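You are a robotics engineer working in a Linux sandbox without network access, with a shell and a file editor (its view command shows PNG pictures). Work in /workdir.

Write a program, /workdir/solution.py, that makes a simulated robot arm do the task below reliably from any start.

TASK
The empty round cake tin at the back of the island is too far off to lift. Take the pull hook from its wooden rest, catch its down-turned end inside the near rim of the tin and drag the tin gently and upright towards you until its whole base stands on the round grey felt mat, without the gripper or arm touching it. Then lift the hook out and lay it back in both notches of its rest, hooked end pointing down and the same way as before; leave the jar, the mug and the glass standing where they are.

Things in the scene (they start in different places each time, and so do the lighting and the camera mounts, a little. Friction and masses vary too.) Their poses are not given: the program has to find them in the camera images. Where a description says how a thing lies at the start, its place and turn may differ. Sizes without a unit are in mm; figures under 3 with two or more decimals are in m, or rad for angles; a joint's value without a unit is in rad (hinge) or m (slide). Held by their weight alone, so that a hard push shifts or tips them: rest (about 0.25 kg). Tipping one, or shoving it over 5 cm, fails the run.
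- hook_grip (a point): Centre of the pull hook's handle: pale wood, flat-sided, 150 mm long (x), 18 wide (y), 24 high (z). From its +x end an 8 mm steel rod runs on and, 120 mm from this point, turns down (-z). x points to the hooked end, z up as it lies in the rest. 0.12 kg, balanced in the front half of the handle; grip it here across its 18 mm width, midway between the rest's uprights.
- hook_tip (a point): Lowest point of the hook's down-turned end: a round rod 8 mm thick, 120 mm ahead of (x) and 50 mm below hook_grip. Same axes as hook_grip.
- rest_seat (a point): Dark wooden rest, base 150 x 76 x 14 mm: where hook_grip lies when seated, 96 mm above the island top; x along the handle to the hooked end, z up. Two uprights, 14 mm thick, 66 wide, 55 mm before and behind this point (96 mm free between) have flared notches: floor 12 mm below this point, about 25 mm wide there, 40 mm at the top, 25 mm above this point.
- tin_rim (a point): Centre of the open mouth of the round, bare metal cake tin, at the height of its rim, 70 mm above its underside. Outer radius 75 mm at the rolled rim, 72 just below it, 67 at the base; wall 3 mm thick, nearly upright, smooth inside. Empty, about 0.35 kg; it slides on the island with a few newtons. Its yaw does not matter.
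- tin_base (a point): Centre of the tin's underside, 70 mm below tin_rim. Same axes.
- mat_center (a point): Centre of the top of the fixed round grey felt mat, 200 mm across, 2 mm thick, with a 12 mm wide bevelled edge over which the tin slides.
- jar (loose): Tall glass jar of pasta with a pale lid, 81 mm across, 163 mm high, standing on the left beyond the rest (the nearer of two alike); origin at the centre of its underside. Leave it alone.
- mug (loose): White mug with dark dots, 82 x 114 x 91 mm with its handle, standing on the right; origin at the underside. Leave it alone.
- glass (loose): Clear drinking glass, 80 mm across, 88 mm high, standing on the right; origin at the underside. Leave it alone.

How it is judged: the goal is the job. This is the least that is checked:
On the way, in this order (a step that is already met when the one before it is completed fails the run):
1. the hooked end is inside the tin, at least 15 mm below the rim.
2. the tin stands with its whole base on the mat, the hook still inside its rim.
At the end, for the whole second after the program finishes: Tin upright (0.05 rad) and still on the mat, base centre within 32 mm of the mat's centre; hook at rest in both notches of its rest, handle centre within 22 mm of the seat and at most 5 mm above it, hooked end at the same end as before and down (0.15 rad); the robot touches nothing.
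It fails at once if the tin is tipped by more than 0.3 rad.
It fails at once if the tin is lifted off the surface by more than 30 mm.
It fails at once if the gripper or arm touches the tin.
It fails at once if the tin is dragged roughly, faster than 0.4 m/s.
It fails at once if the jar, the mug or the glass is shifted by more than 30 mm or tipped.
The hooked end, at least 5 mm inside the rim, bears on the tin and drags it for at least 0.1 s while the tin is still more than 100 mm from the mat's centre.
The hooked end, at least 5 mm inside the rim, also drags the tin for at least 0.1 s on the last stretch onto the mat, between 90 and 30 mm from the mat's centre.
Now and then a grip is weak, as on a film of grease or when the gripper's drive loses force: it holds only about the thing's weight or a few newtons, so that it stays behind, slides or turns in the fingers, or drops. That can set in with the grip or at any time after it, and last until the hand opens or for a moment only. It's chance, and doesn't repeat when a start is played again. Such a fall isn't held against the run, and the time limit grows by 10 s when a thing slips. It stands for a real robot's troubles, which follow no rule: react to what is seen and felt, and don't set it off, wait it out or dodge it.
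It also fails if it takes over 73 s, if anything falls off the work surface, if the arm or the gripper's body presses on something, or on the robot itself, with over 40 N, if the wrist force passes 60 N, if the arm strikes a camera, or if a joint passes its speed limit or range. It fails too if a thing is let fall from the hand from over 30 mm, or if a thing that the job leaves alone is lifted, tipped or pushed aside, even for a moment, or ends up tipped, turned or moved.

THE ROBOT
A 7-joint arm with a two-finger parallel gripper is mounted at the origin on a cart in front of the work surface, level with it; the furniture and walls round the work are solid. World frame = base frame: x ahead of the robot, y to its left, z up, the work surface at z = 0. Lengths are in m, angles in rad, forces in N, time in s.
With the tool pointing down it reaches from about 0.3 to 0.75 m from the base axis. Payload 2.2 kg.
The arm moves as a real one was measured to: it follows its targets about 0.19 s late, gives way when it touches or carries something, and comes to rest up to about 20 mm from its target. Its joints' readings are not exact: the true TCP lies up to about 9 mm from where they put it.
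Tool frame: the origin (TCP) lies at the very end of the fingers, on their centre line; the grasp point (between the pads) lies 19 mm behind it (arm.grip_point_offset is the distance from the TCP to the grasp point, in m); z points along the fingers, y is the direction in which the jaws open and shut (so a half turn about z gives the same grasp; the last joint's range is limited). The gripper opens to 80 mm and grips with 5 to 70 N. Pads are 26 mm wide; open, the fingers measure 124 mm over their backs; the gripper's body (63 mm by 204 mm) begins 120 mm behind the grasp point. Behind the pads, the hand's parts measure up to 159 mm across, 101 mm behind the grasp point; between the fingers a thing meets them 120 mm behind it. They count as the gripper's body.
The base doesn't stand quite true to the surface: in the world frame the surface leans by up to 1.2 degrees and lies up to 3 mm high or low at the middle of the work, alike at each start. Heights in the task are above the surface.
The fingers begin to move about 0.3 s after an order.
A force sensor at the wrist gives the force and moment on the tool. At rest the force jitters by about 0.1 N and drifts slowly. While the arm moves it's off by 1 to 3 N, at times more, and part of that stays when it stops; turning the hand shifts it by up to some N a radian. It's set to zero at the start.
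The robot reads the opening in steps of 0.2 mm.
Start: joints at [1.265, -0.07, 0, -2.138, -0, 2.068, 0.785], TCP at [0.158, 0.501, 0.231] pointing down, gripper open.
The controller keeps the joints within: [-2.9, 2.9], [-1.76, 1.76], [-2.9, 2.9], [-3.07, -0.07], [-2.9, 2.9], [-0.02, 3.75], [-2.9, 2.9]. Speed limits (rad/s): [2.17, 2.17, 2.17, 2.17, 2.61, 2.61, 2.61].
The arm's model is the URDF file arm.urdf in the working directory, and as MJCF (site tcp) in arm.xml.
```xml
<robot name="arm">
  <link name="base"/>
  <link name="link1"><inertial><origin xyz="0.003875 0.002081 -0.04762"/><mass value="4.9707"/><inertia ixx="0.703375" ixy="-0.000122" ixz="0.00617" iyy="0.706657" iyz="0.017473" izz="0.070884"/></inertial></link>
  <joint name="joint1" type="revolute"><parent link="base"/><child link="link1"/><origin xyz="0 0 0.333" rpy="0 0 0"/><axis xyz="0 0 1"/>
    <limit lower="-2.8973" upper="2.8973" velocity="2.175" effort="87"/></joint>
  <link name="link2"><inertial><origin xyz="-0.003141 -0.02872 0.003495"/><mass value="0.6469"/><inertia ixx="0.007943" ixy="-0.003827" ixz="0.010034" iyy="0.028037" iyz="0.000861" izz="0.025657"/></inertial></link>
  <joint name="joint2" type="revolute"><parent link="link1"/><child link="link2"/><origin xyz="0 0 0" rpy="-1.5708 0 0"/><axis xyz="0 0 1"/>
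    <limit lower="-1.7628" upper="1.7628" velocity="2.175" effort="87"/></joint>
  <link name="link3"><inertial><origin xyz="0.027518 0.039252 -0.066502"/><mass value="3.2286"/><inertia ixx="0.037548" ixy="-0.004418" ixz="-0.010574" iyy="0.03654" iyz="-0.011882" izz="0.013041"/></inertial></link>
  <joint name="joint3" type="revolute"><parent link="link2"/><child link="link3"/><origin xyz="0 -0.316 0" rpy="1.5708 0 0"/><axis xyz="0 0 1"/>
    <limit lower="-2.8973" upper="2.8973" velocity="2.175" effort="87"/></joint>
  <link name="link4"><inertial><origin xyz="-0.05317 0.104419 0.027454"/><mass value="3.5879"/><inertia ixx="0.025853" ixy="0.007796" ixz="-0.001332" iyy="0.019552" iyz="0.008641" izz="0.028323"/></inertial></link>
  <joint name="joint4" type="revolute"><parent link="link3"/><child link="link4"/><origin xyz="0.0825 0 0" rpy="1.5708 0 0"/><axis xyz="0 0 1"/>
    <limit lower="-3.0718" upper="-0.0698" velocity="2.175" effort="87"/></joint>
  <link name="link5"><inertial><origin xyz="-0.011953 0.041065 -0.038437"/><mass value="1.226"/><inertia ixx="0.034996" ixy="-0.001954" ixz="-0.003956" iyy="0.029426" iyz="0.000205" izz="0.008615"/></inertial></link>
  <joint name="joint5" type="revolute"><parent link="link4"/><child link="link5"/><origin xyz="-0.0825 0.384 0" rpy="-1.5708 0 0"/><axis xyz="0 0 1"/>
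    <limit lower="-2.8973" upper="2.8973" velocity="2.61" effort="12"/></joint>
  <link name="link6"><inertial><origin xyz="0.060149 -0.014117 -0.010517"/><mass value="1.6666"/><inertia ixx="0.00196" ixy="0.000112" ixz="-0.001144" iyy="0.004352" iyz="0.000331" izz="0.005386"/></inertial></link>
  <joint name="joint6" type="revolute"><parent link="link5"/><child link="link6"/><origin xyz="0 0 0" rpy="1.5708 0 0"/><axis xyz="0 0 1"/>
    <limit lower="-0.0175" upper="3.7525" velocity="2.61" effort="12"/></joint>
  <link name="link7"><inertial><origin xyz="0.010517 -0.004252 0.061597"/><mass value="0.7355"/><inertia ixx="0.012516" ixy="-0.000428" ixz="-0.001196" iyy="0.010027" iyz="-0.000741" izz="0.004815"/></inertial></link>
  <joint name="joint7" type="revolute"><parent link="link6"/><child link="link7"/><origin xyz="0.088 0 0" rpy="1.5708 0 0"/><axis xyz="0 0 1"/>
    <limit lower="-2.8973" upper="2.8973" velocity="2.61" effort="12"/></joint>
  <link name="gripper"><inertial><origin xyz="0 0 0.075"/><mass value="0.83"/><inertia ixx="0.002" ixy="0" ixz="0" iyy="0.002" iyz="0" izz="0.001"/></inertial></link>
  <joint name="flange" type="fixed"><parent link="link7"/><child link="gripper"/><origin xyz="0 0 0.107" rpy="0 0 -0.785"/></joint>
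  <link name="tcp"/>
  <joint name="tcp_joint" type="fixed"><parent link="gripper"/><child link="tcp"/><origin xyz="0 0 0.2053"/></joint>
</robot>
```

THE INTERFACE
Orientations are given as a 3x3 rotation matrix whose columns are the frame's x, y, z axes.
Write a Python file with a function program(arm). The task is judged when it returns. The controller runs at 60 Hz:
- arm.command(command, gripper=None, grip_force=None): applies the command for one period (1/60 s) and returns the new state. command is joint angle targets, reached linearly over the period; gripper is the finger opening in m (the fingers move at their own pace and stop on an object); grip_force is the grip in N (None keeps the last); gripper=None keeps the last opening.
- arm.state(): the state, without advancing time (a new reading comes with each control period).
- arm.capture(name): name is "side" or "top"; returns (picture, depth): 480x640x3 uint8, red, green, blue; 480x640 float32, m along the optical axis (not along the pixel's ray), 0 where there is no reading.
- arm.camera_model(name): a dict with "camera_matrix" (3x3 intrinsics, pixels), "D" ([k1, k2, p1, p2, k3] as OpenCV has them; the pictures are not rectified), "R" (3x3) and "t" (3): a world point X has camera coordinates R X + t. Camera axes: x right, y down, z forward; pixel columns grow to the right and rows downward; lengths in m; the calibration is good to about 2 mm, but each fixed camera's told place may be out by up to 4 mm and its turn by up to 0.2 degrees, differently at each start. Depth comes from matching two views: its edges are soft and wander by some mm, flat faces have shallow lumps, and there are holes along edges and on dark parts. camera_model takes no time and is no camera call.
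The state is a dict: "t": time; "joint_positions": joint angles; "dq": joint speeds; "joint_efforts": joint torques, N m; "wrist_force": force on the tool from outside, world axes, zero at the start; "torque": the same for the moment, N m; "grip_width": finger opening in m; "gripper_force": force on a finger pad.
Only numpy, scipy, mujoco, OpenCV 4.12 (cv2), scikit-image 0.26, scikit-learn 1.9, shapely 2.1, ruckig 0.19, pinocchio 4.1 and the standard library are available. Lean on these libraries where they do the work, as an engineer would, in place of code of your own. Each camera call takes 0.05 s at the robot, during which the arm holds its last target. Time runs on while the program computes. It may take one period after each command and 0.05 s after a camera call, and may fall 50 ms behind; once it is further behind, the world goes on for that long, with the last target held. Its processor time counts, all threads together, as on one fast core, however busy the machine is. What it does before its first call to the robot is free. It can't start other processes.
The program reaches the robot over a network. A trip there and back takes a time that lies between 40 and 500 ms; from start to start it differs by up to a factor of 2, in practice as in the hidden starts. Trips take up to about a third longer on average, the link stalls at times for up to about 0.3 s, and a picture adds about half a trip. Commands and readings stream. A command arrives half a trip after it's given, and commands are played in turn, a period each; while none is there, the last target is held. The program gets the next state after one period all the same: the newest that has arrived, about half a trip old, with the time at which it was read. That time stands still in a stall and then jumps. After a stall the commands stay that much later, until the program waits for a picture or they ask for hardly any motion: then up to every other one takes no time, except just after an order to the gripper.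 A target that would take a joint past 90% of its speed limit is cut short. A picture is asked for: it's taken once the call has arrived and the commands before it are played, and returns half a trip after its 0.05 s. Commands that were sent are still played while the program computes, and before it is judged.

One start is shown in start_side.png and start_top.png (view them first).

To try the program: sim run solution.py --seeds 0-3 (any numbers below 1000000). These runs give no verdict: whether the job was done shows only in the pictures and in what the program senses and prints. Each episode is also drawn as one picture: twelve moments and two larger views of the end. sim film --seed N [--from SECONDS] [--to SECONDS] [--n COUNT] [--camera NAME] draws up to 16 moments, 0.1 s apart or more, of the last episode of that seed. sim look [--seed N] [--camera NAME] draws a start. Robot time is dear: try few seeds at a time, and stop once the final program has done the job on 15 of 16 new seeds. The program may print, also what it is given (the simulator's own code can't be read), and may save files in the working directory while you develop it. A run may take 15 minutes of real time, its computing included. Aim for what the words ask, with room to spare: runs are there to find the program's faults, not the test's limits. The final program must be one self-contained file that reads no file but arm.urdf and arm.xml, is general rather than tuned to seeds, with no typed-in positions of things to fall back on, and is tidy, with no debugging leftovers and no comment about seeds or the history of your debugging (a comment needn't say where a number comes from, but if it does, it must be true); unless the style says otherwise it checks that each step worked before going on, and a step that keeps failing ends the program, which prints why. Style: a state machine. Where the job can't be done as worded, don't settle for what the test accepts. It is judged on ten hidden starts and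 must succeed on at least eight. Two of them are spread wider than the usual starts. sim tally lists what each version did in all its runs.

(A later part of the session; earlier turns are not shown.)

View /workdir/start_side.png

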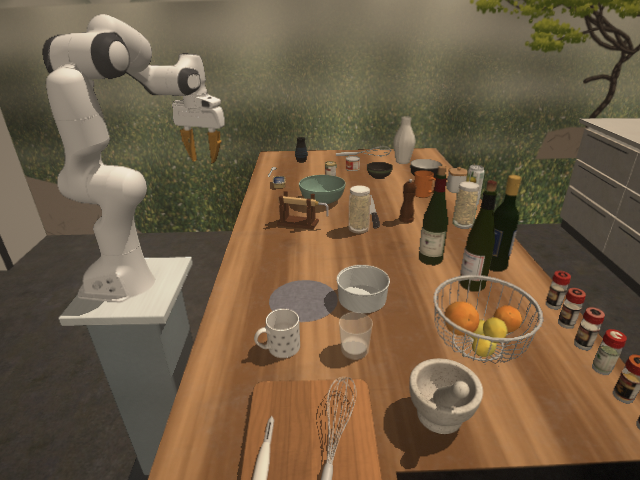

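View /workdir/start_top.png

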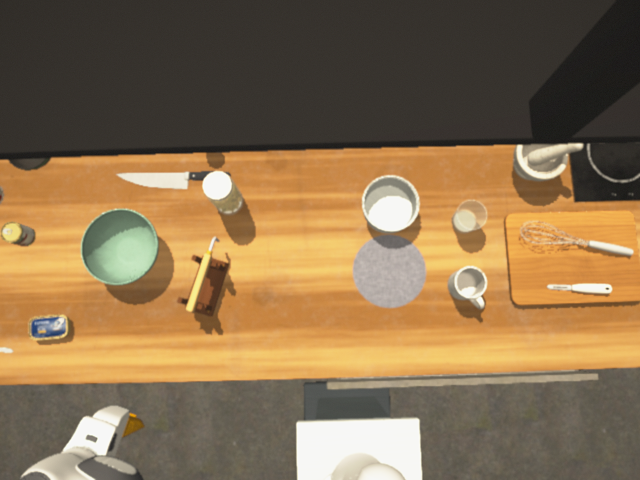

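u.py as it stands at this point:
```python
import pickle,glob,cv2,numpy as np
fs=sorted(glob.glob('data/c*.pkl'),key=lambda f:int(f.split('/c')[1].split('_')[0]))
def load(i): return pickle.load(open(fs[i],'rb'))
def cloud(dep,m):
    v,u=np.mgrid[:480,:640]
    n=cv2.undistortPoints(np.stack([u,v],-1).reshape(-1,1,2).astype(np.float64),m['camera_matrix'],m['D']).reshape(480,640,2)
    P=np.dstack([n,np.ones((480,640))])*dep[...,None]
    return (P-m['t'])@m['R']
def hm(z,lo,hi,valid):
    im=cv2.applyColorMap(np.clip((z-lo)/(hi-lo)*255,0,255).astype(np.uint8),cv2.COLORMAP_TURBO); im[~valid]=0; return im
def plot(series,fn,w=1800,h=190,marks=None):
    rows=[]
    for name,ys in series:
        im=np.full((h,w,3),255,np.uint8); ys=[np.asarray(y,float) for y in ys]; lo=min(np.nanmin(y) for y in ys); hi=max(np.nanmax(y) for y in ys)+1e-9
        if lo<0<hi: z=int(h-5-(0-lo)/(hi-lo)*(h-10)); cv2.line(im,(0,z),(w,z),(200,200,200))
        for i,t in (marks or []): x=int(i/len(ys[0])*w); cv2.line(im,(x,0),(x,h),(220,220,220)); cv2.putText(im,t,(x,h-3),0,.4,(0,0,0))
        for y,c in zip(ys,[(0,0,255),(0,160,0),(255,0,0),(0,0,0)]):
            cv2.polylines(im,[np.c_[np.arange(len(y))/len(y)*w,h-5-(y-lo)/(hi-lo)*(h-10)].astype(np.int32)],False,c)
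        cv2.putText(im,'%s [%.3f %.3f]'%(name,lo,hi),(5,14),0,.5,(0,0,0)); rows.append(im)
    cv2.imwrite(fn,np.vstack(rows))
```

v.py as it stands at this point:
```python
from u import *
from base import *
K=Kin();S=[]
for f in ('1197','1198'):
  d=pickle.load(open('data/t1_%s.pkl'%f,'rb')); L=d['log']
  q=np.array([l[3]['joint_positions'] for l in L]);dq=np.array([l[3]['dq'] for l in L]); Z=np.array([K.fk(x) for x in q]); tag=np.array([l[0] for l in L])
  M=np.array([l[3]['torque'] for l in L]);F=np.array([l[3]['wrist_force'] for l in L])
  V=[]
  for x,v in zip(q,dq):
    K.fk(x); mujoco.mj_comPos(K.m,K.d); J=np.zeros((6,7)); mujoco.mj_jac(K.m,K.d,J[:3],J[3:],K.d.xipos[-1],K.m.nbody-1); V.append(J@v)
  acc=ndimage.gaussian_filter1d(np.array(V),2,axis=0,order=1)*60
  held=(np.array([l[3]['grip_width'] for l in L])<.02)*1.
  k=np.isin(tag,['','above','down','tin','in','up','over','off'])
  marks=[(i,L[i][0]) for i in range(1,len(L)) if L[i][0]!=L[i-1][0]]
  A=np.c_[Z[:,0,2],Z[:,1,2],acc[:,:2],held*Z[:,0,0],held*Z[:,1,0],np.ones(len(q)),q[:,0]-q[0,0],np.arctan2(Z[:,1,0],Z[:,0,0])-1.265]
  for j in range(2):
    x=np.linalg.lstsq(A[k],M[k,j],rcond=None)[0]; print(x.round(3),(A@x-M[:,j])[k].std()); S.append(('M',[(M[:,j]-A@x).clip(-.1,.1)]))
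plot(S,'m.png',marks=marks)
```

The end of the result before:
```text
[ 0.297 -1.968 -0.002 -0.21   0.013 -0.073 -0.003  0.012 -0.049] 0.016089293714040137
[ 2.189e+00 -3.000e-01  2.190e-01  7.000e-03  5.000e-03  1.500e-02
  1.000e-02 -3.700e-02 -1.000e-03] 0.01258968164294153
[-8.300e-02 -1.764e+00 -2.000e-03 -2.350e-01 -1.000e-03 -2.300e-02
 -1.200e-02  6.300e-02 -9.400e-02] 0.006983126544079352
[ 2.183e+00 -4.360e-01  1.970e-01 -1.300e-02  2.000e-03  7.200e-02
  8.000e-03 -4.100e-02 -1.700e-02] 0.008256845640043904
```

```bash
cd /workdir; mkdir -p src; cat > src/1_head.py <<'E'
"""Drag the cake tin onto the felt mat with the pull hook, then lay the hook back in its rest.

The job is a state machine (class Job) on top of three layers: perception, clearance planning and
arm control. All poses are 4x4 matrices in the surface frame, whose plane z = 0 is the island top.
The "hand" frame lies at the grasp point with z up the fingers and y along the jaws, so that it
coincides with the hook's frame when the hook is held as intended.
"""
from collections import Counter, deque
from functools import cached_property

import cv2
import mujoco
import numpy as np
from numpy.linalg import inv, norm
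from scipy.interpolate import CubicSpline
from scipy.spatial.transform import Rotation

cv2.setNumThreads(1)

# Sizes of the things (m).
HANDLE_HALF = np.array([0.075, 0.009, 0.012])
FERRULE_END = 0.085
ROD_RADIUS = 0.004
HOOK_BEND = np.array([0.12, 0.0, 0.0])
HOOK_TIP = np.array([0.12, 0.0, -0.05])
SEAT_HEIGHT = 0.096
REST_BASE_HALF = np.array([0.075, 0.038])
REST_BASE_HEIGHT = 0.014
UPRIGHT_X = 0.055
UPRIGHT_HALF = np.array([0.007, 0.033])
UPRIGHT_HEIGHT = 0.121
TIN_RADIUS = 0.075
TIN_HEIGHT = 0.070
MAT_RADIUS = 0.100
FINGER_OVERHANG = 0.019

# How the job is done.
CARRY_HEIGHT = 0.156        # of the handle: the hooked end clears the rim, the fingers the uprights
DRAG_HEIGHT = 0.093         # of the handle: the hooked end is 27 mm below the rim
TIP_ON_WALL = 0.063         # from the tin's centre to the hooked end while it bears on the wall
TIP_FREE = 0.035            # the same while it goes in or comes out
DRAG_STEP = 0.065           # dragged between two looks
CARRY_STEP = 0.17           # carried between two looks
ON_MAT = 0.015              # the tin's centre is brought at least this near to the mat's
OPENING = 0.052
GRIP_FORCE = 45.0
PIVOT_GRIP_FORCE = 8.0      # lets the handle turn between the pads
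MAX_TRIES = 4
DT = 1 / 60


class Abort(Exception):
    """The job cannot go on."""


# ---------------------------------------------------------------- geometry

def pose(position=(0, 0, 0), yaw=0.0, pitch=0.0, roll=0.0):
    """A pose, or a stack of them. Positive pitch lowers the x axis."""
    position = np.asarray(position, float)
    angles = np.stack(np.broadcast_arrays(yaw, pitch, roll, position[..., 0])[:3], -1)
    T = np.zeros(angles.shape[:-1] + (4, 4))
    T[..., :3, :3] = Rotation.from_euler("ZYX", angles).as_matrix()
    T[..., :3, 3] = position
    T[..., 3, 3] = 1
    return T


def apply(T, points):
    return np.asarray(points) @ np.swapaxes(T[..., :3, :3], -1, -2) + (
        T[:3, 3] if T.ndim == 2 else T[:, None, :3, 3])


def shifted(T, offset):
    return pose(offset) @ T


def at_height(T, z):
    return shifted(T, (0, 0, z - T[2, 3]))


def yaw_of(T):
    return np.arctan2(T[1, 0], T[0, 0])


def pitch_of(T):
    return -np.arcsin(np.clip(T[2, 0], -1, 1))


def turn_of(T):
    return np.arccos(np.clip((np.trace(T[:3, :3]) - 1) / 2, -1, 1))


def unit(v):
    return v / (norm(v, axis=-1, keepdims=True) + 1e-12)


def lattice(*axes):
    return np.stack(np.meshgrid(*axes, indexing="ij"), -1).reshape(-1, len(axes))


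def maximise(score, start, spread, rounds=5, count=120):
    """Cross-entropy search; score takes rows of parameters. Returns the best row and its score."""
    rng = np.random.default_rng(0)
    best = mean = np.asarray(start, float)
    spread = np.asarray(spread, float)
    for _ in range(rounds):
        rows = np.vstack([best, mean, mean + spread * rng.standard_normal((count, len(mean)))])
        scores = score(rows)
        elite = rows[np.argsort(-scores)[:count // 10]]
        best, mean, spread = elite[0], elite.mean(0), 0.3 * spread + 0.7 * elite.std(0)
    return best, scores.max()


E
cat > src/2_see.py <<'E'
# ---------------------------------------------------------------- perception

CELL = 0.003
GRID_X, GRID_Y = np.arange(0.10, 1.0, CELL), np.arange(-0.55, 0.80, CELL)
GRID = lattice(GRID_X, GRID_Y).reshape(len(GRID_X), len(GRID_Y), 2)


def cells(xy):
    """Row and column of the map cells that the points fall in."""
    index = np.rint((xy[..., :2] - GRID[0, 0]) / CELL).astype(int)
    return np.clip(index[..., 0], 0, len(GRID_X) - 1), np.clip(index[..., 1], 0, len(GRID_Y) - 1)


def sample(image, uv):
    """Image values at the pixel positions uv (rows x columns x 2)."""
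    return cv2.remap(image, uv.astype(np.float32), None, cv2.INTER_LINEAR)


class Camera:
    def __init__(self, model):
        self.matrix, self.distortion = model["camera_matrix"], model["D"]
        self.from_surface = np.eye(4)
        self.from_surface[:3] = np.c_[model["R"], model["t"]]
        v, u = np.mgrid[:480, :640].astype(np.float32)
        flat = cv2.undistortPoints(np.dstack([u, v]).reshape(-1, 1, 2), self.matrix, self.distortion)
        self.rays = np.dstack([flat.reshape(480, 640, 2), np.ones_like(u)])

    def cloud(self, depth):
        points = apply(inv(self.from_surface).astype(np.float32), self.rays * depth[..., None])
        points[depth <= 0] = np.nan
        return points

    def project(self, points):
        """Pixel positions and depths of points."""
        local = apply(self.from_surface, points)
        x, y = local[..., 0] / local[..., 2], local[..., 1] / local[..., 2]
        k1, k2, p1, p2, k3 = self.distortion
        r2 = x * x + y * y
        radial = 1 + r2 * (k1 + r2 * (k2 + r2 * k3))
        bent = np.stack([x * radial + 2 * p1 * x * y + p2 * (r2 + 2 * x * x),
                         y * radial + 2 * p2 * x * y + p1 * (r2 + 2 * y * y)], -1)
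        return bent * np.diag(self.matrix)[:2] + self.matrix[:2, 2], local[..., 2]

    def level(self, depth):
        """Make the island top this camera's plane z = 0; returns that plane's pose in the world."""
        points = self.cloud(depth)[::3, ::3].reshape(-1, 3).astype(float)
        x, y, z = points.T
        points = points[(x > 0.33) & (x < 0.8) & (abs(y) < 0.45) & (abs(z) < 0.03)]
        design, keep = np.c_[points[:, :2], np.ones(len(points))], np.ones(len(points), bool)
        for _ in range(5):
            plane = np.linalg.lstsq(design[keep], points[keep, 2], rcond=None)[0]
            residual = points[:, 2] - design @ plane
            keep = abs(residual) < 2.2 * residual[keep].std()
        surface = pose((0, 0, plane[2]), pitch=-plane[0], roll=plane[1])
        self.from_surface = self.from_surface @ surface
        return surface


class View:
    """One picture with its depth."""

    def __init__(self, camera, picture, depth):
        self.camera, self.picture, self.depth = camera, picture, depth

    @cached_property
    def cloud(self):
        return self.camera.cloud(self.depth)

    @cached_property
    def colour(self):
        """Logarithmic colour, in which contrasts are alike in light and shade."""
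        return cv2.log(self.picture.astype(np.float32) + 12)

    @cached_property
    def saturation(self):
        return cv2.cvtColor(self.picture, cv2.COLOR_RGB2HSV)[..., 1].astype(np.float32) / 255

    @cached_property
    def green_to_red(self):
        return self.colour[..., 1] - self.colour[..., 0]

    def depth_at(self, uv):
        return cv2.remap(self.depth, uv.astype(np.float32), None, cv2.INTER_NEAREST)

    def contrast(self, uv_a, uv_b):
        """Colour difference between pairs of pixels, 0 to 1."""
        difference = sample(self.colour, uv_a) - sample(self.colour, uv_b)
        size = np.sqrt(np.einsum("...i,...i", difference, difference))
        return size / (size + 0.3)


def ring(inner, outer):
    """Kernel that averages a map over a ring."""
    steps = np.arange(-40, 41) * CELL
    radius = np.hypot(*np.meshgrid(steps, steps))
    kernel = ((radius >= inner) & (radius < outer)).astype(np.float32)
    return kernel / kernel.sum()


def peak(response):
    """Place and height of a map's highest peak, finer than a cell."""
    row, column = np.unravel_index(response.argmax(), response.shape)
    near = np.s_[max(row - 2, 0):row + 3, max(column - 2, 0):column + 3]
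    weight = np.maximum(response[near] - 0.9 * abs(response.max()), 1e-9)
    return np.tensordot(weight, GRID[near], 2) / weight.sum(), response.max()


def find_mat(view):
    """Centre of the flat grey disc, and a score (1 is a perfect disc)."""
    grey = np.clip((0.33 - view.saturation) * 10, -1, 1)
    grey[abs(view.cloud[..., 2]) > 0.02] = 0
    flat = sample(grey, view.camera.project(np.dstack([GRID, np.zeros(GRID.shape[:2])]))[0])
    kernel = ring(0.075, MAT_RADIUS) + 0.5 * ring(0, 0.075) - ring(MAT_RADIUS, 0.118)
    return peak(cv2.filter2D(flat, -1, kernel / 2.5))


def find_tin(views, near=None, within=0.12):
    """Centre of the grey ring-shaped wall of the tin's size, and a score (1 is a whole ring)."""
    wall = np.zeros(GRID.shape[:2], np.float32)
    for view in views:
        z = view.cloud[..., 2]
        count = np.zeros_like(wall)
        np.add.at(count, cells(view.cloud[(z > 0.025) & (z < 0.078) & (view.saturation < 0.4)]), 1)
        wall += np.minimum(cv2.GaussianBlur(count, (0, 0), 1.0) / 0.3, 1) / len(views)
    response = cv2.filter2D(wall, -1, ring(0.063, 0.077) - ring(0, 0.05) - 0.5 * ring(0.085, 0.1))
    if near is None:
        response[abs(GRID[..., 1]) > 0.36] = 0
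    else:
        response[norm(GRID - near, axis=-1) > within] = 0
    return peak(response)


def find_rest(view, near):
    """Pose of the outline of the rest's reddish base, or None if it is hidden from above."""
    (a, b), z = REST_BASE_HALF, REST_BASE_HEIGHT
    edge = np.vstack([lattice(np.linspace(-a, a, 20) * 0.9, [-b, b], [z]),
                      lattice([-a, a], np.linspace(-b, b, 12) * 0.8, [z])])
    outward = np.sign(edge) * (abs(edge) == [a, b, -1]) * 0.003
    uv, depth = view.camera.project(apply(at_height(near, 0), edge)[None])
    if np.mean(view.depth_at(uv) > depth - 0.15) < 0.75:
        return None

    def poses(rows):
        return at_height(near, 0) @ pose(rows * [1, 1, 0], rows[:, 2])

    def score(rows):
        inside, outside = (sample(view.green_to_red, view.camera.project(apply(poses(rows), p))[0])
                           for p in (edge - outward, edge + outward))
        return np.clip(outside - inside, -0.15, 0.15).mean(1)

    rows = lattice(np.arange(-8, 9) * 0.004, np.arange(-8, 9) * 0.004, np.arange(-4, 5) * 0.07)
    best, value = maximise(score, rows[score(rows).argmax()], (0.003, 0.003, 0.04))
    return poses(best[None])[0] if value > 0.04 else None


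def bar_pixels(view, poses, start, end, count):
    """Pixels and depths along a straight piece of the hook, and the image direction across it."""
    uv, depth = view.camera.project(apply(poses, [start, end]))
    along = np.linspace(0, 1, count)
    direction = unit(uv[:, 1] - uv[:, 0])
    return (uv[:, :1] + along[:, None] * (uv[:, 1:] - uv[:, :1]),
            depth[:, :1] + along * (depth[:, 1:] - depth[:, :1]),
            direction[:, None, ::-1] * [1, -1])


def depth_match(view, uv, depth):
    """1 where the depth is that of the handle, -1 where the camera sees past it, else 0."""
    seen = view.depth_at(uv)
    beyond = seen - (depth - HANDLE_HALF[2])
    return (seen > 0) * (np.exp(-(beyond / 0.025) ** 2) - np.clip((beyond - 0.03) / 0.03, 0, 1))


def handle_depth_score(view, poses):
    """How well the depth picture shows a free-standing bar of the handle's length at each pose."""
    uv, depth, across = bar_pixels(view, poses, (-0.068, 0, 0), (0.075, 0, 0), 14)
    match = depth_match(view, uv, depth)
    flank = across * 0.028 * view.camera.matrix[0, 0] / depth[..., None]
    middle, stands_out = view.depth_at(uv), 1.0
    for side in (view.depth_at(uv + flank), view.depth_at(uv - flank)):
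        stands_out = stands_out + np.where(side > 0, np.clip((side - middle) / 0.012, 0, 1), 0.8)
    behind = depth_match(view, *bar_pixels(view, poses, (-0.105, 0, 0), (-0.088, 0, 0), 3)[:2])
    return (np.where(match > 0, match * stands_out / 3, match).mean(1)
            - 0.15 * np.maximum(behind, 0).mean(1))


def hook_score(view, poses):
    """How well a view shows the hook at each pose, by depth and by colour edges."""
    uv, depth, across = bar_pixels(view, poses, (-0.068, 0, 0), (0.068, 0, 0), 14)
    section = view.camera.project(apply(poses, np.diag(HANDLE_HALF) * [0, 1, 1]))[0]
    half = abs(((section[:, 1:] - section[:, :1]) * across).sum(-1)).sum(1)[:, None, None]
    left, right = (view.contrast(uv + s * across * (half - 1), uv + s * across * (half + 1))
                   for s in (1, -1))
    score = handle_depth_score(view, poses) + 0.7 * np.sqrt(left * right + 0.01).mean(1)

    for start, end in (((0.089, 0, 0), (0.114, 0, 0)), ((0.12, 0, -0.012), (0.12, 0, -0.046))):
        uv, depth, across = bar_pixels(view, poses, start, end, 6)
        flank = across * (ROD_RADIUS * view.camera.matrix[0, 0] / depth[..., None] + 1.2)
        steel = np.clip((0.45 - sample(view.saturation, uv)) * 6, 0, 1)
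        line = np.minimum(view.contrast(uv, uv + flank), view.contrast(uv, uv - flank))
        score += 0.6 * (steel * line).mean(1)

    ends = lattice([-HANDLE_HALF[0], FERRULE_END], [-0.002, 0.002], [0])
    before, after = (view.camera.project(apply(poses, ends + [step, 0, 0]))[0] for step in (-0.003, 0.003))
    return score + 0.3 * view.contrast(before, after).mean(1)


def handle_candidates(top, count=2):
    """Rough poses (up to a half turn and the roll) of raised wooden bars seen from above."""
    x, y, z = np.moveaxis(np.nan_to_num(top.cloud), -1, 0)
    height = cv2.medianBlur(np.clip(z, 0, 0.2), 3)
    raised = cv2.morphologyEx(height, cv2.MORPH_TOPHAT, np.ones((17, 17), np.uint8))
    wooden = (top.saturation > 0.25) & (top.green_to_red > -0.33) & (top.green_to_red < 0.03)
    reachable = (x > 0.22) & (np.hypot(x, y) < 0.85) & (z < 0.2)
    evidence = np.clip(raised / 0.012, 0, 1) * wooden * reachable
    angles = np.arange(0, np.pi, np.pi / 24)
    directions, responses = np.c_[np.cos(angles), np.sin(angles)], []
    u, v = np.meshgrid(np.arange(-32, 33), np.arange(-32, 33))
    for c, s in directions:
        along, across = abs(u * c + v * s) < 29, abs(v * c - u * s)
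        core, flank = along & (across < 3), along & (across > 8) & (across < 12)
        responses.append(cv2.filter2D(evidence[::2, ::2], -1, cv2.resize(
            core / core.sum() - 0.7 * flank / flank.sum(), (33, 33), interpolation=cv2.INTER_AREA) * 4))
    responses = np.array(responses)
    for _ in range(count):
        k, row, column = np.unravel_index(responses.argmax(), responses.shape)
        responses[:, max(row - 12, 0):row + 12, max(column - 12, 0):column + 12] = 0
        uv = 2 * np.array([column, row]) + np.arange(-22, 23)[:, None] * directions[k]
        points = sample(top.cloud, uv[None])[0]
        steps = np.arange(-22, 23)[np.isfinite(points[:, 2])]
        if len(steps) > 15:
            slope, centre = np.polyfit(steps, points[np.isfinite(points[:, 2])], 1)
            yield pose(centre - [0, 0, 0.008], np.arctan2(slope[1], slope[0]), -np.arcsin(unit(slope)[2]))


def find_hook(top, side):
    """Pose of the hook wherever it lies, and its score."""
    def refine(start, spread, rounds, count):
        def poses(rows):
            return start @ pose(rows[:, :3], *rows[:, 3:].T)

        def score(rows):
            candidates = poses(rows)
            sunk = np.maximum(-apply(candidates, [HOOK_TIP])[:, 0, 2] - 0.004, 0)
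            return (hook_score(top, candidates) + 0.6 * hook_score(side, candidates)) / 1.6 - 20 * sunk

        best, value = maximise(score, np.zeros(6), spread, rounds, count)
        return poses(best[None])[0], value

    fits = [refine(bar @ pose(yaw=flip, roll=roll), (0.01, 0.003, 0.003, 0.05, 0.05, 0.2), 4, 70)
            for bar in handle_candidates(top) for flip in (0, np.pi) for roll in (0, np.pi / 2, -np.pi / 2)]
    fits = [refine(fit, (0.004, 0.002, 0.002, 0.02, 0.03, 0.15), 7, 120)
            for fit, _ in sorted(fits, key=lambda fit: -fit[1])[:3]]
    return max(fits, key=lambda fit: fit[1], default=(None, 0.0))


def find_slip(side, hand, hold):
    """How the held hook has moved between the pads from its pose hold in the hand's frame.

    Returns (pitch about the jaws' axis, slide along the handle, slide across it) and a score.
    """
    def poses(rows):
        return hand @ pose(rows[:, [3]] * [0, 1, 0]) @ slip_pose(rows) @ hold

    def score(rows):
        return hook_score(side, poses(rows)) - 0.02 * ((rows[:, 2] / 0.012) ** 2 + (rows[:, 3] / 0.006) ** 2)

    rows = lattice(np.sign(hold[0, 0]) * np.arange(-0.8, 2.1, 0.1), np.arange(-7, 8) * 0.01,
                   np.arange(-2, 3) * 0.007, [0])
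    starts = (np.zeros(4), rows[handle_depth_score(side, poses(rows)).argmax()])
    best, value = max((maximise(score, start, (0.05, 0.008, 0.005, 0.003), 5, 90) for start in starts),
                      key=lambda fit: fit[1])
    return best[:3], value


def slip_pose(slip):
    """The motion in the hand's frame that a slip (pitch, slide along, slide across) stands for."""
    return pose(pitch=slip[..., 0]) @ pose(slip[..., [1, 1, 2]] * [1, 0, 1])


E
cat > u2.py <<'E'
import pickle,glob,time
from u import load,plot,hm
exec(open('src/1_head.py').read()+open('src/2_see.py').read())
def draw(view,H,s=4,r=45,extra=()):
    uv=view.camera.project(apply(H,[[-.075,0,0],[.075,0,0],[.12,0,0],[.12,0,-.05]]))[0]
    c=uv[[0,2]].mean(0); M=np.array([[s,0,s*(r-c[0])],[0,s,s*(r-c[1])]])
    im=cv2.warpAffine(view.picture[...,::-1].copy(),M,(2*r*s,2*r*s),flags=cv2.INTER_CUBIC)
    for p in uv: cv2.circle(im,tuple((M@[*p,1]).round().astype(int)),2,(255,0,255),-1)
    for P in extra:
        for p in view.camera.project(P)[0]: cv2.circle(im,tuple((M@[*p,1]).round().astype(int)),2,(0,255,0),-1)
    return im
def sheet(ims,n,fn):
    ims=list(ims)+[ims[0]*0]*(-len(ims)%n); cv2.imwrite(fn,np.vstack([np.hstack(ims[i:i+n]) for i in range(0,len(ims),n)]))
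def desc(H): return np.r_[H[:3,3]*1e3,Rotation.from_matrix(H[:3,:3]).as_euler('ZYX',degrees=True)].round(1)
np.set_printoptions(suppress=True,linewidth=200)
E
cat > v.py <<'E'
from u2 import *
ims=[]
for i in range(12):
  d=load(i); V={}
  for n in ('top','side'):
    c=Camera(d[n+'_m']); c.level(d[n][0][1]); V[n]=View(c,*d[n][0])
  m=[find_mat(v) for v in V.values()]; t=[find_tin([v]) for v in V.values()]
  off=m[1][0]-m[0][0]; V['side'].camera.from_surface=V['side'].camera.from_surface@pose([*off,0]); V['side']=View(V['side'].camera,*d['side'][0])
  t0=time.time(); H,s=find_hook(V['top'],V['side']); t1=time.time(); R=find_rest(V['top'],pose(H[:3,3],yaw_of(H)))
  print(i,(off*1e3).round(1),((t[1][0]-t[0][0])*1e3).round(1),np.round([x[1] for x in m+t],2),desc(H),round(s,2),desc(inv(pose(H[:3,3],yaw_of(H)))@R)[[0,1,3]],round(t1-t0,2),round(time.time()-t1,2))
  ims+=[draw(V['top'],H,3,50,[apply(R,lattice([-.075,.075],[-.038,.038],[.014]))]),draw(V['side'],H,5,30)]
sheet(ims,6,'m.png')
E
OMP_NUM_THREADS=1 python v.py
```

View /workdir/m.png

```text
0 [-1.8  5.9] [-5.2  7.6] [0.94 0.85 0.87 0.85] [458.1 326.5  98.8  13.5  -0.2   9.8] 2.25 [  2.6 -32.5   0.2] 0.26 0.03
1 [  6.3 -14.9] [  3.6 -11.2] [0.94 0.91 0.92 0.82] [356.3 321.9  93.4  11.1  -0.2   9.8] 2.36 [-31.3 -31.8  -4.4] 0.26 0.03
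2 [1.2 4. ] [1.6 8.7] [0.9  0.73 0.59 0.82] [382.  351.   97.2  -5.9  -0.8  12. ] 2.45 [ -0.7 -26.    0.1] 0.26 0.03
3 [-3.4  6.1] [1.2 6.2] [0.94 0.89 0.59 0.77] [481.5 270.2  94.6   3.   -0.8   8.4] 2.36 [  2.6 -35.8   2.1] 0.25 0.03
4 [2.2 0.3] [3.1 2.1] [0.94 0.73 0.76 0.82] [512.  258.3  96.3  17.4  -1.1   8.1] 2.44 [ 1.9 -0.7  1.4] 0.25 0.03
5 [-2.2  7. ] [-4.6  8.9] [0.94 0.88 0.88 0.83] [442.4 259.3  95.8   6.6  -0.1   7.7] 2.38 [  3.3 -34.1  -0.2] 0.26 0.03
6 [3.7 8.9] [4.6 9.6] [0.94 0.92 0.88 0.81] [451.6 325.   95.8 -20.6  -1.   11.8] 2.29 [ 28.1 -25.1  -0.2] 0.25 0.02
7 [-4.1  2.4] [-1.1  5.5] [0.95 0.84 0.54 0.82] [543.8 254.4  95.6  -9.1   0.3   9.4] 2.42 [-0.2 -0.5  0.8] 0.25 0.03
8 [-9.6  0. ] [-11.6   2. ] [0.95 0.79 0.89 0.81] [443.3 244.9  94.1  -0.7  -1.    7.8] 2.42 [-0.1 -1.   0.1] 0.26 0.03
9 [ 3.2 -8.5] [ 3.4 -6.4] [0.93 0.91 0.82 0.85] [422.9 181.7  94.2 -13.4  -2.2  -2.8] 2.28 [-0.2 -1.7  2. ] 0.26 0.03
10 [-1.6  9.1] [-5.6 11.8] [0.95 0.82 0.92 0.8 ] [440.6 218.6  94.9  14.   -2.5   3.9] 2.25 [ 2.  -1.5  0.5] 0.26 0.03
11 [5.1 5.3] [5.8 5.9] [0.94 0.83 0.86 0.75] [539.5 269.1  94.9  -6.9  -1.1   9.5] 2.36 [  0.4 -30.6   0. ] 0.26 0.03
```

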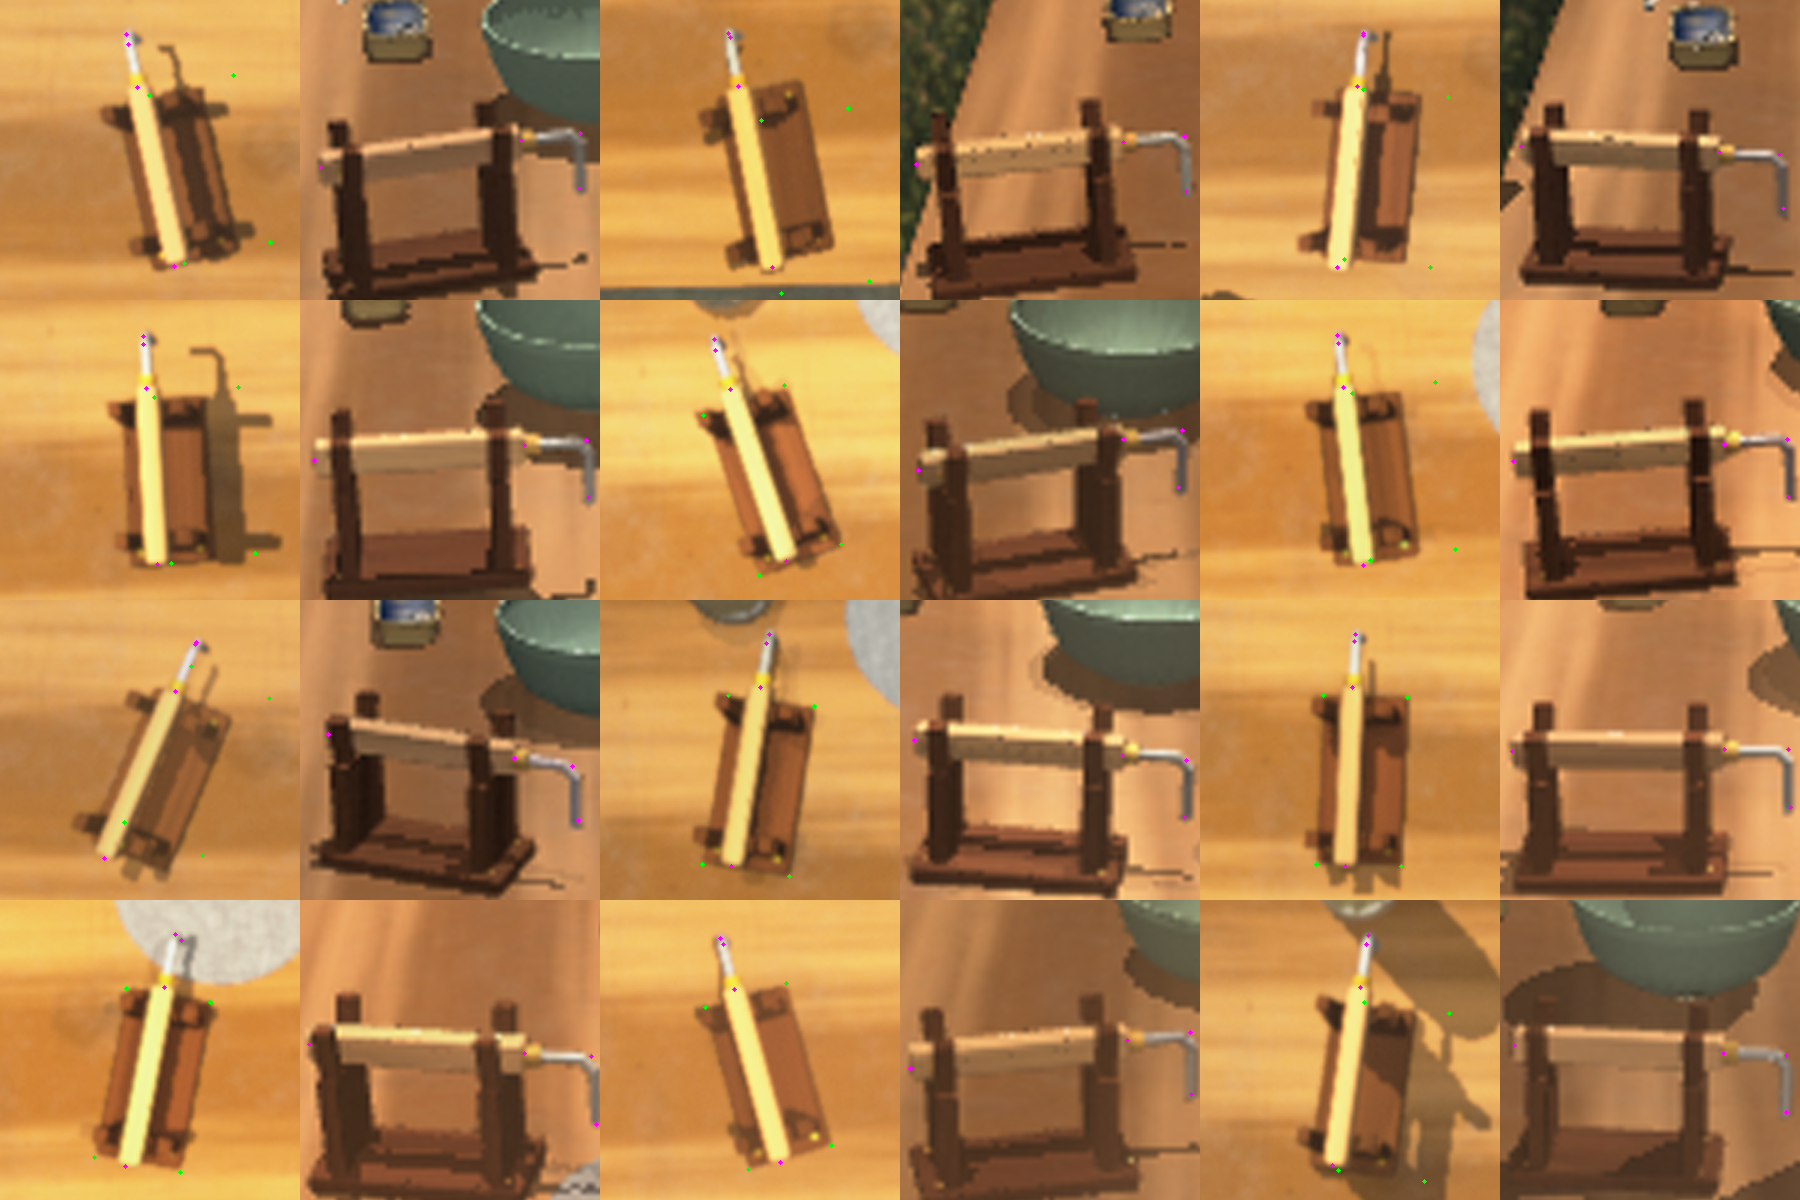

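```bash
cd /workdir; python - <<'E'
s=open('src/2_see.py').read()
s=s.replace('''    def score(rows):
        inside, outside = (sample(view.green_to_red, view.camera.project(apply(poses(rows), p))[0])
                           for p in (edge - outward, edge + outward))
        return np.clip(outside - inside, -0.15, 0.15).mean(1)
''','''    def score(rows):
        inside, outside, middle = (sample(red, view.camera.project(apply(poses(rows), p))[0]).mean(1)
                                   for p in (edge - outward, edge + outward, face))
        return inside - outside + middle
''').replace('''    uv, depth = view.camera.project(apply(at_height(near, 0), edge)[None])
''','''    face = lattice(np.linspace(-a, a, 6) * 0.9, np.linspace(-b, b, 8) * 0.85, [z])
    red = np.clip((-0.3 - view.green_to_red) / 0.2, 0, 1)
    uv, depth = view.camera.project(apply(at_height(near, 0), edge)[None])
''').replace("if value > 0.04 else None","if value > 0.6 else None")
s=s.replace('''        score += 0.6 * (steel * line).mean(1)
''','''        unshortened = norm(uv[:, -1] - uv[:, 0], axis=1) / (norm(np.subtract(end, start)) * scale[:, 0])
        score += 0.6 * (steel * line).mean(1) * np.clip((unshortened - 0.4) / 0.3, 0, 1)
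''').replace('''        flank = across * (ROD_RADIUS * view.camera.matrix[0, 0] / depth[..., None] + 1.2)
''','''        scale = view.camera.matrix[0, 0] / depth
        flank = across * (ROD_RADIUS * scale[..., None] + 1.2)
''')
open('src/2_see.py','w').write(s)
E
OMP_NUM_THREADS=1 python v.py
cat > v2.py <<'E'
from u2 import *
for f in ('1197','1198'):
  d=pickle.load(open('data/t1_%s.pkl'%f,'rb')); C={}
  for n in d['C']:
    Kk,D,T=d['C'][n]; C[n]=Camera(dict(camera_matrix=Kk,D=D,R=T[:3,:3],t=T[:3,3]))
  for p in d['pics']:
    hand=p[3]@pose([0,0,-.019],roll=np.pi); v=View(C['side'],*p[2]); t=time.time(); s,val=find_slip(v,hand,np.eye(4)); t=time.time()-t
    R=find_rest(View(C['top'],*p[1]),pose([*d['h'],0],d['yaw']))
    print(p[0],(s*[1,1e3,1e3]).round(2),round(val,2),round(t,3),[np.round(x,3) for x in find_tin([v])],None if R is None else desc(R)[[0,1,3]])
  print(d['mat'],find_mat(View(C['side'],*d['pics'][0][2])))
E
OMP_NUM_THREADS=1 python v2.py
```

```text
start [-0.58 77.1  -7.76] 0.75 0.028 [array([0.691, 0.088]), np.float32(0.848)] None
above [  1.54 -49.13  -6.59] 0.64 0.027 [array([0.692, 0.087]), np.float32(0.834)] None
down [-0.02 -2.85  4.47] 1.92 0.027 [array([0.691, 0.087]), np.float32(0.776)] None
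closed [-0.01 -1.82  4.5 ] 2.03 0.027 [array([0.691, 0.089]), np.float32(0.794)] None
lift [ 0.01 -0.46 -0.  ] 1.81 0.027 [array([0.689, 0.087]), np.float32(0.832)] None
tin [-0.02  5.65  1.04] 1.82 0.028 [array([0.691, 0.086]), np.float32(0.819)] [459.7 324.5  14.6]
in [-0.02  0.64  3.77] 1.91 0.027 [array([0.691, 0.086]), np.float32(0.6)] [459.9 324.4  14.5]
drag [-0.03  2.68  2.76] 1.95 0.027 [array([ 0.573, -0.119]), np.float32(0.816)] [459.9 324.2  14.7]
up [-0.03  3.46  3.09] 1.99 0.027 [array([ 0.573, -0.12 ]), np.float32(0.782)] [460.2 324.7  14.7]
over [-0.06 -2.18 -0.23] 1.91 0.027 [array([ 0.574, -0.119]), np.float32(0.833)] None
seat [-0.   -0.3   2.54] 2.08 0.027 [array([ 0.573, -0.12 ]), np.float32(0.809)] None
off [  1.49 -46.58   2.98] 0.6 0.027 [array([ 0.573, -0.12 ]), np.float32(0.86)] None
[ 0.574 -0.132] (array([ 0.57302268, -0.12659637]), np.float32(0.866924))
start [-0.11 87.98 14.36] 0.37 0.028 [array([ 0.723, -0.011]), np.float32(0.851)] [355.1 318.8  11.8]
above [ 2.09 61.88 10.  ] 0.85 0.028 [array([ 0.723, -0.012]), np.float32(0.834)] None
down [-0.04  4.23 -6.7 ] 1.87 0.029 [array([ 0.725, -0.011]), np.float32(0.854)] None
closed [-0.    4.83 -2.6 ] 2.0 0.028 [array([ 0.724, -0.011]), np.float32(0.825)] None
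lift [ 0.   4.6 -3.1] 2.03 0.029 [array([ 0.723, -0.012]), np.float32(0.858)] None
tin [-0.02  3.38 -1.69] 1.96 0.029 [array([ 0.724, -0.012]), np.float32(0.79)] [355.3 323.5  10.2]
in [-0.01  2.79 -3.73] 1.74 0.028 [array([ 0.725, -0.012]), np.float32(0.802)] [355.  323.6  10.6]
drag [ 0.02  2.   -0.57] 1.92 0.028 [array([0.504, 0.078]), np.float32(0.776)] [355.3 323.7  10.6]
up [0.   5.76 1.23] 2.02 0.029 [array([0.505, 0.078]), np.float32(0.811)] [354.4 323.7   9.5]
over [ 0.01  3.04 -1.51] 2.05 0.029 [array([0.504, 0.078]), np.float32(0.756)] None
seat [-0.01  5.05 -1.81] 1.94 0.029 [array([0.505, 0.077]), np.float32(0.758)] None
off [ 2.04 80.06  7.31] 0.57 0.028 [array([0.504, 0.078]), np.float32(0.854)] None
[0.502 0.092] (array([0.50876219, 0.07704159]), np.float32(0.9165646))
Traceback (most recent call last):
  File "/workdir/v.py", line 10, in <module>
    print(i,(off*1e3).round(1),((t[1][0]-t[0][0])*1e3).round(1),np.round([x[1] for x in m+t],2),desc(H),round(s,2),desc(inv(pose(H[:3,3],yaw_of(H)))@R)[[0,1,3]],round(t1-t0,2),round(time.time()-t1,2))
                                                                                                                        ~~~~~~~~~~~~~~~~~~~~~~~~~~~~^~
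ValueError: matmul: Input operand 1 does not have enough dimensions (has 0, gufunc core with signature (n?,k),(k,m?)->(n?,m?) requires 1)
```

```bash
cd /workdir; sed -i 's/if value > 0.6 else None/if value > 0.3 else None/' src/2_see.py; sed -i "s/^exec(open('src\/1_head.py').read()+open('src\/2_see.py').read())/exec((open('src\/1_head.py').read()+open('src\/2_see.py').read()).replace('    return poses(best[None])[0] if value >','    print(\"restval\",round(value,2),end=\" \")\\\\n    return poses(best[None])[0] if value >'))/" u2.py; OMP_NUM_THREADS=1 python v.py;  OMP_NUM_THREADS=1 python v2.py | grep restval
```

```text
restval 0.55 0 [-1.8  5.9] [-5.2  7.6] [0.94 0.85 0.87 0.85] [458.1 325.7  99.3  13.3  -0.8   9.6] 2.02 [ 1.3 -2.2  2. ] 0.27 0.04
restval 0.81 1 [  6.3 -14.9] [  3.6 -11.2] [0.94 0.91 0.92 0.82] [356.3 322.3  93.1  10.9  -0.5  11.5] 2.1 [-1.4 -3.3  0.4] 0.26 0.04
restval 0.8 2 [1.2 4. ] [1.6 8.7] [0.9  0.73 0.59 0.82] [381.9 351.3  96.8  -5.9  -1.1   9.2] 2.19 [-1.  -1.7  1.5] 0.26 0.04
restval 0.8 3 [-3.4  6.1] [1.2 6.2] [0.94 0.89 0.59 0.77] [482.  270.1  94.6   3.3  -0.6   6.7] 2.12 [-0.2  0.6 -0.5] 0.27 0.04
restval 1.1 4 [2.2 0.3] [3.1 2.1] [0.94 0.73 0.76 0.82] [512.  258.4  96.3  17.4  -0.9   2.8] 2.17 [ 1.  -1.   0.6] 0.27 0.04
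restval 0.83 5 [-2.2  7. ] [-4.6  8.9] [0.94 0.88 0.88 0.83] [442.5 259.   95.7   5.9  -0.6   7.8] 2.14 [1.2 0.3 0.8] 0.27 0.04
restval 0.59 6 [3.7 8.9] [4.6 9.6] [0.94 0.92 0.88 0.81] [451.6 325.2  95.6 -20.9  -2.1  10.3] 2.07 [  2.7 -32.6  -0.4] 0.29 0.04
restval 1.0 7 [-4.1  2.4] [-1.1  5.5] [0.95 0.84 0.54 0.82] [543.8 254.5  95.2  -9.1   0.   10.8] 2.15 [-0.4 -0.4  0.1] 0.27 0.04
restval 0.95 8 [-9.6  0. ] [-11.6   2. ] [0.95 0.79 0.89 0.81] [443.3 245.4  94.2  -0.9  -1.1   2.7] 2.18 [-0.  -0.9  0.2] 0.27 0.03
restval 1.08 9 [ 3.2 -8.5] [ 3.4 -6.4] [0.93 0.91 0.82 0.85] [422.6 181.1  94.3 -12.4  -1.9   0.5] 2.06 [ 1.  -2.1  0.5] 0.27 0.04
restval 0.91 10 [-1.6  9.1] [-5.6 11.8] [0.95 0.82 0.92 0.8 ] [440.4 218.6  96.5  13.5  -1.5   3.7] 2.02 [ 1.2 -1.6  1.2] 0.27 0.04
restval 0.64 11 [5.1 5.3] [5.8 5.9] [0.94 0.83 0.86 0.75] [539.7 269.2  93.9  -6.9  -1.7   8.8] 2.07 [-0.2 -3.1  1.3] 0.27 0.04
restval 0.55 start [-0.58 77.1  -7.76] 0.75 0.033 [array([0.691, 0.088]), np.float32(0.848)] [459.6 323.4  13.4]
restval 0.92 tin [-0.02  5.65  1.04] 1.82 0.031 [array([0.691, 0.086]), np.float32(0.819)] [459.7 324.5  14.6]
restval 0.92 in [-0.02  0.64  3.77] 1.91 0.031 [array([0.691, 0.086]), np.float32(0.6)] [459.9 324.4  14.5]
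restval 0.94 drag [-0.03  2.68  2.76] 1.95 0.029 [array([ 0.573, -0.119]), np.float32(0.816)] [459.9 324.2  14.7]
restval 0.93 up [-0.03  3.46  3.09] 1.99 0.029 [array([ 0.573, -0.12 ]), np.float32(0.782)] [460.2 324.7  14.7]
restval 0.82 start [-0.11 87.98 14.36] 0.37 0.029 [array([ 0.723, -0.011]), np.float32(0.851)] [355.1 318.8  11.8]
restval 1.01 tin [-0.02  3.38 -1.69] 1.96 0.028 [array([ 0.724, -0.012]), np.float32(0.79)] [355.3 323.5  10.2]
restval 1.01 in [-0.01  2.79 -3.73] 1.74 0.029 [array([ 0.725, -0.012]), np.float32(0.802)] [355.  323.6  10.6]
restval 0.91 drag [ 0.02  2.   -0.57] 1.92 0.029 [array([0.504, 0.078]), np.float32(0.776)] [355.3 323.7  10.6]
restval 0.88 up [0.   5.76 1.23] 2.02 0.029 [array([0.505, 0.078]), np.float32(0.811)] [354.4 323.7   9.5]
```

```bash
cd /workdir; python - <<'E'
s=open('src/2_see.py').read()
s=s.replace('''        return inside - outside + middle
''','''        uv, depth = view.camera.project(apply(poses(rows), posts))
        seen = view.depth_at(uv)
        standing = np.where(seen > 0, np.clip(1 - (seen - depth) / 0.1, 0, 1), 0.6).mean(1)
        return inside - outside + 0.5 * middle + standing
''').replace('''    red = np.clip((-0.3 - view.green_to_red) / 0.2, 0, 1)
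    uv, depth = view.camera.project(apply(at_height(near, 0), edge)[None])
    if np.mean(view.depth_at(uv) > depth - 0.15) < 0.75:
        return None
''','''    posts = lattice([-UPRIGHT_X, UPRIGHT_X], [-0.03, -0.023, 0.023, 0.03], [UPRIGHT_HEIGHT])
    uv, depth = view.camera.project(apply(at_height(near, 0), edge)[None])
    if np.mean(view.depth_at(uv) > depth - 0.15) < 0.75:
        return None
    around = view.camera.project(apply(at_height(near, 0), edge * [1.6, 2.5, 0])[None])[0]
    red = np.clip((np.median(sample(view.green_to_red, around)) - 0.04 - view.green_to_red) / 0.12, 0, 1)
''').replace("value > 0.3 else","value > 1.0 else")
s=s.replace('''    ends = lattice([-HANDLE_HALF[0], FERRULE_END], [-0.002, 0.002], [0])
    before, after = (view.camera.project(apply(poses, ends + [step, 0, 0]))[0] for step in (-0.003, 0.003))
    return score + 0.3 * view.contrast(before, after).mean(1)
''','''    ends = np.array([(-HANDLE_HALF[0], 0, 0), (FERRULE_END, 0, 0), HOOK_TIP])
    step = np.array([(0.003, 0, 0), (0.003, 0, 0), (0, 0, 0.004)])
    before, after = (view.camera.project(apply(poses, ends + s * step))[0] for s in (-1, 1))
    return score + 0.45 * view.contrast(before, after).mean(1)
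''').replace("(0.12, 0, -0.046)","(0.12, 0, -0.042)")
open('src/2_see.py','w').write(s)
E
OMP_NUM_THREADS=1 python v.py | cut -c1-15,60-;  OMP_NUM_THREADS=1 python v2.py | grep restval
```

```text
restval 1.25 0 ] [457.8 326.6  99.1  13.4  -0.6   3.5] 2.08 [-0. -4. -1.] 0.25 0.05
restval 1.35 1 0.82] [356.3 322.6  93.   11.    0.    3.8] 2.15 [-0.5 -3.4 -1. ] 0.25 0.04
restval 1.41 2 82.  351.2  96.7  -5.7  -1.    3.9] 2.25 [ 0.9 -1.9  1.2] 0.24 0.04
restval 1.36 3 [481.5 270.4  94.5   3.   -0.7  -1.7] 2.18 [-0.1 -0.   0.4] 0.24 0.04
restval 1.71 4 12.1 258.2  96.6  17.4  -0.6  -0.9] 2.25 [-0.4 -1.   1.1] 0.24 0.04
restval 1.5 5 [ [442.3 258.3  95.9   6.6  -0.2   0.5] 2.2 [1.4 0.7 0. ] 0.24 0.04
restval 1.11 6 51.6 325.2  95.3 -20.8  -1.5   4.6] 2.12 [ 0.7 -1.1  0.4] 0.23 0.04
restval 1.4 7 [ [544.1 254.7  95.2  -9.    0.1   1.7] 2.23 [-2.1 -1.2 -0. ] 0.23 0.04
restval 1.48 8 81] [443.4 245.5  94.5  -0.8  -0.7  -3.1] 2.25 [ 0.5 -0.8 -0.2] 0.25 0.04
restval 1.43 9 ] [423.2 181.   94.5 -12.4  -1.7  -2.4] 2.14 [ 1.2 -1.9  1.2] 0.24 0.04
restval 1.58 10 ] [440.3 218.5  96.3  14.1  -1.5  -1. ] 2.07 [ 0.6 -1.9  0.3] 0.24 0.04
restval 1.18 11539.4 268.1  94.1  -6.5  -1.6   3.9] 2.14 [-1.  -3.6 -2.2] 0.24 0.04
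restval 1.24 start [-0.6  76.98 -9.52] 0.81 0.027 [array([0.691, 0.088]), np.float32(0.848)] [458.  323.8  14.9]
restval 1.33 tin [-0.03  5.72 -0.69] 1.87 0.028 [array([0.691, 0.086]), np.float32(0.819)] [459.  323.7  14.7]
restval 1.35 in [-0.02  1.21  2.65] 2.03 0.027 [array([0.691, 0.086]), np.float32(0.6)] [459.5 322.4  15.5]
restval 1.42 drag [-0.03  2.31  3.38] 1.96 0.026 [array([ 0.573, -0.119]), np.float32(0.816)] [459.8 324.1  14.4]
restval 1.39 up [-0.03  3.14  2.67] 2.07 0.026 [array([ 0.573, -0.12 ]), np.float32(0.782)] [457.8 323.7  14.1]
restval 1.31 start [ 0.05 86.79 16.32] 0.39 0.028 [array([ 0.723, -0.011]), np.float32(0.851)] [357.4 319.1  12.2]
restval 1.43 tin [-0.01  3.47 -1.92] 2.03 0.027 [array([ 0.724, -0.012]), np.float32(0.79)] [355.7 322.1  10.4]
restval 1.43 in [ 0.05  5.78 -2.92] 1.85 0.026 [array([ 0.725, -0.012]), np.float32(0.802)] [355.3 323.7  10. ]
restval 1.2 drag [0.02 2.64 1.26] 1.97 0.026 [array([0.504, 0.078]), np.float32(0.776)] [355.  321.9   7.9]
restval 1.31 up [0.   5.76 1.23] 2.12 0.026 [array([0.505, 0.078]), np.float32(0.811)] [354.5 321.4   9.8]
```

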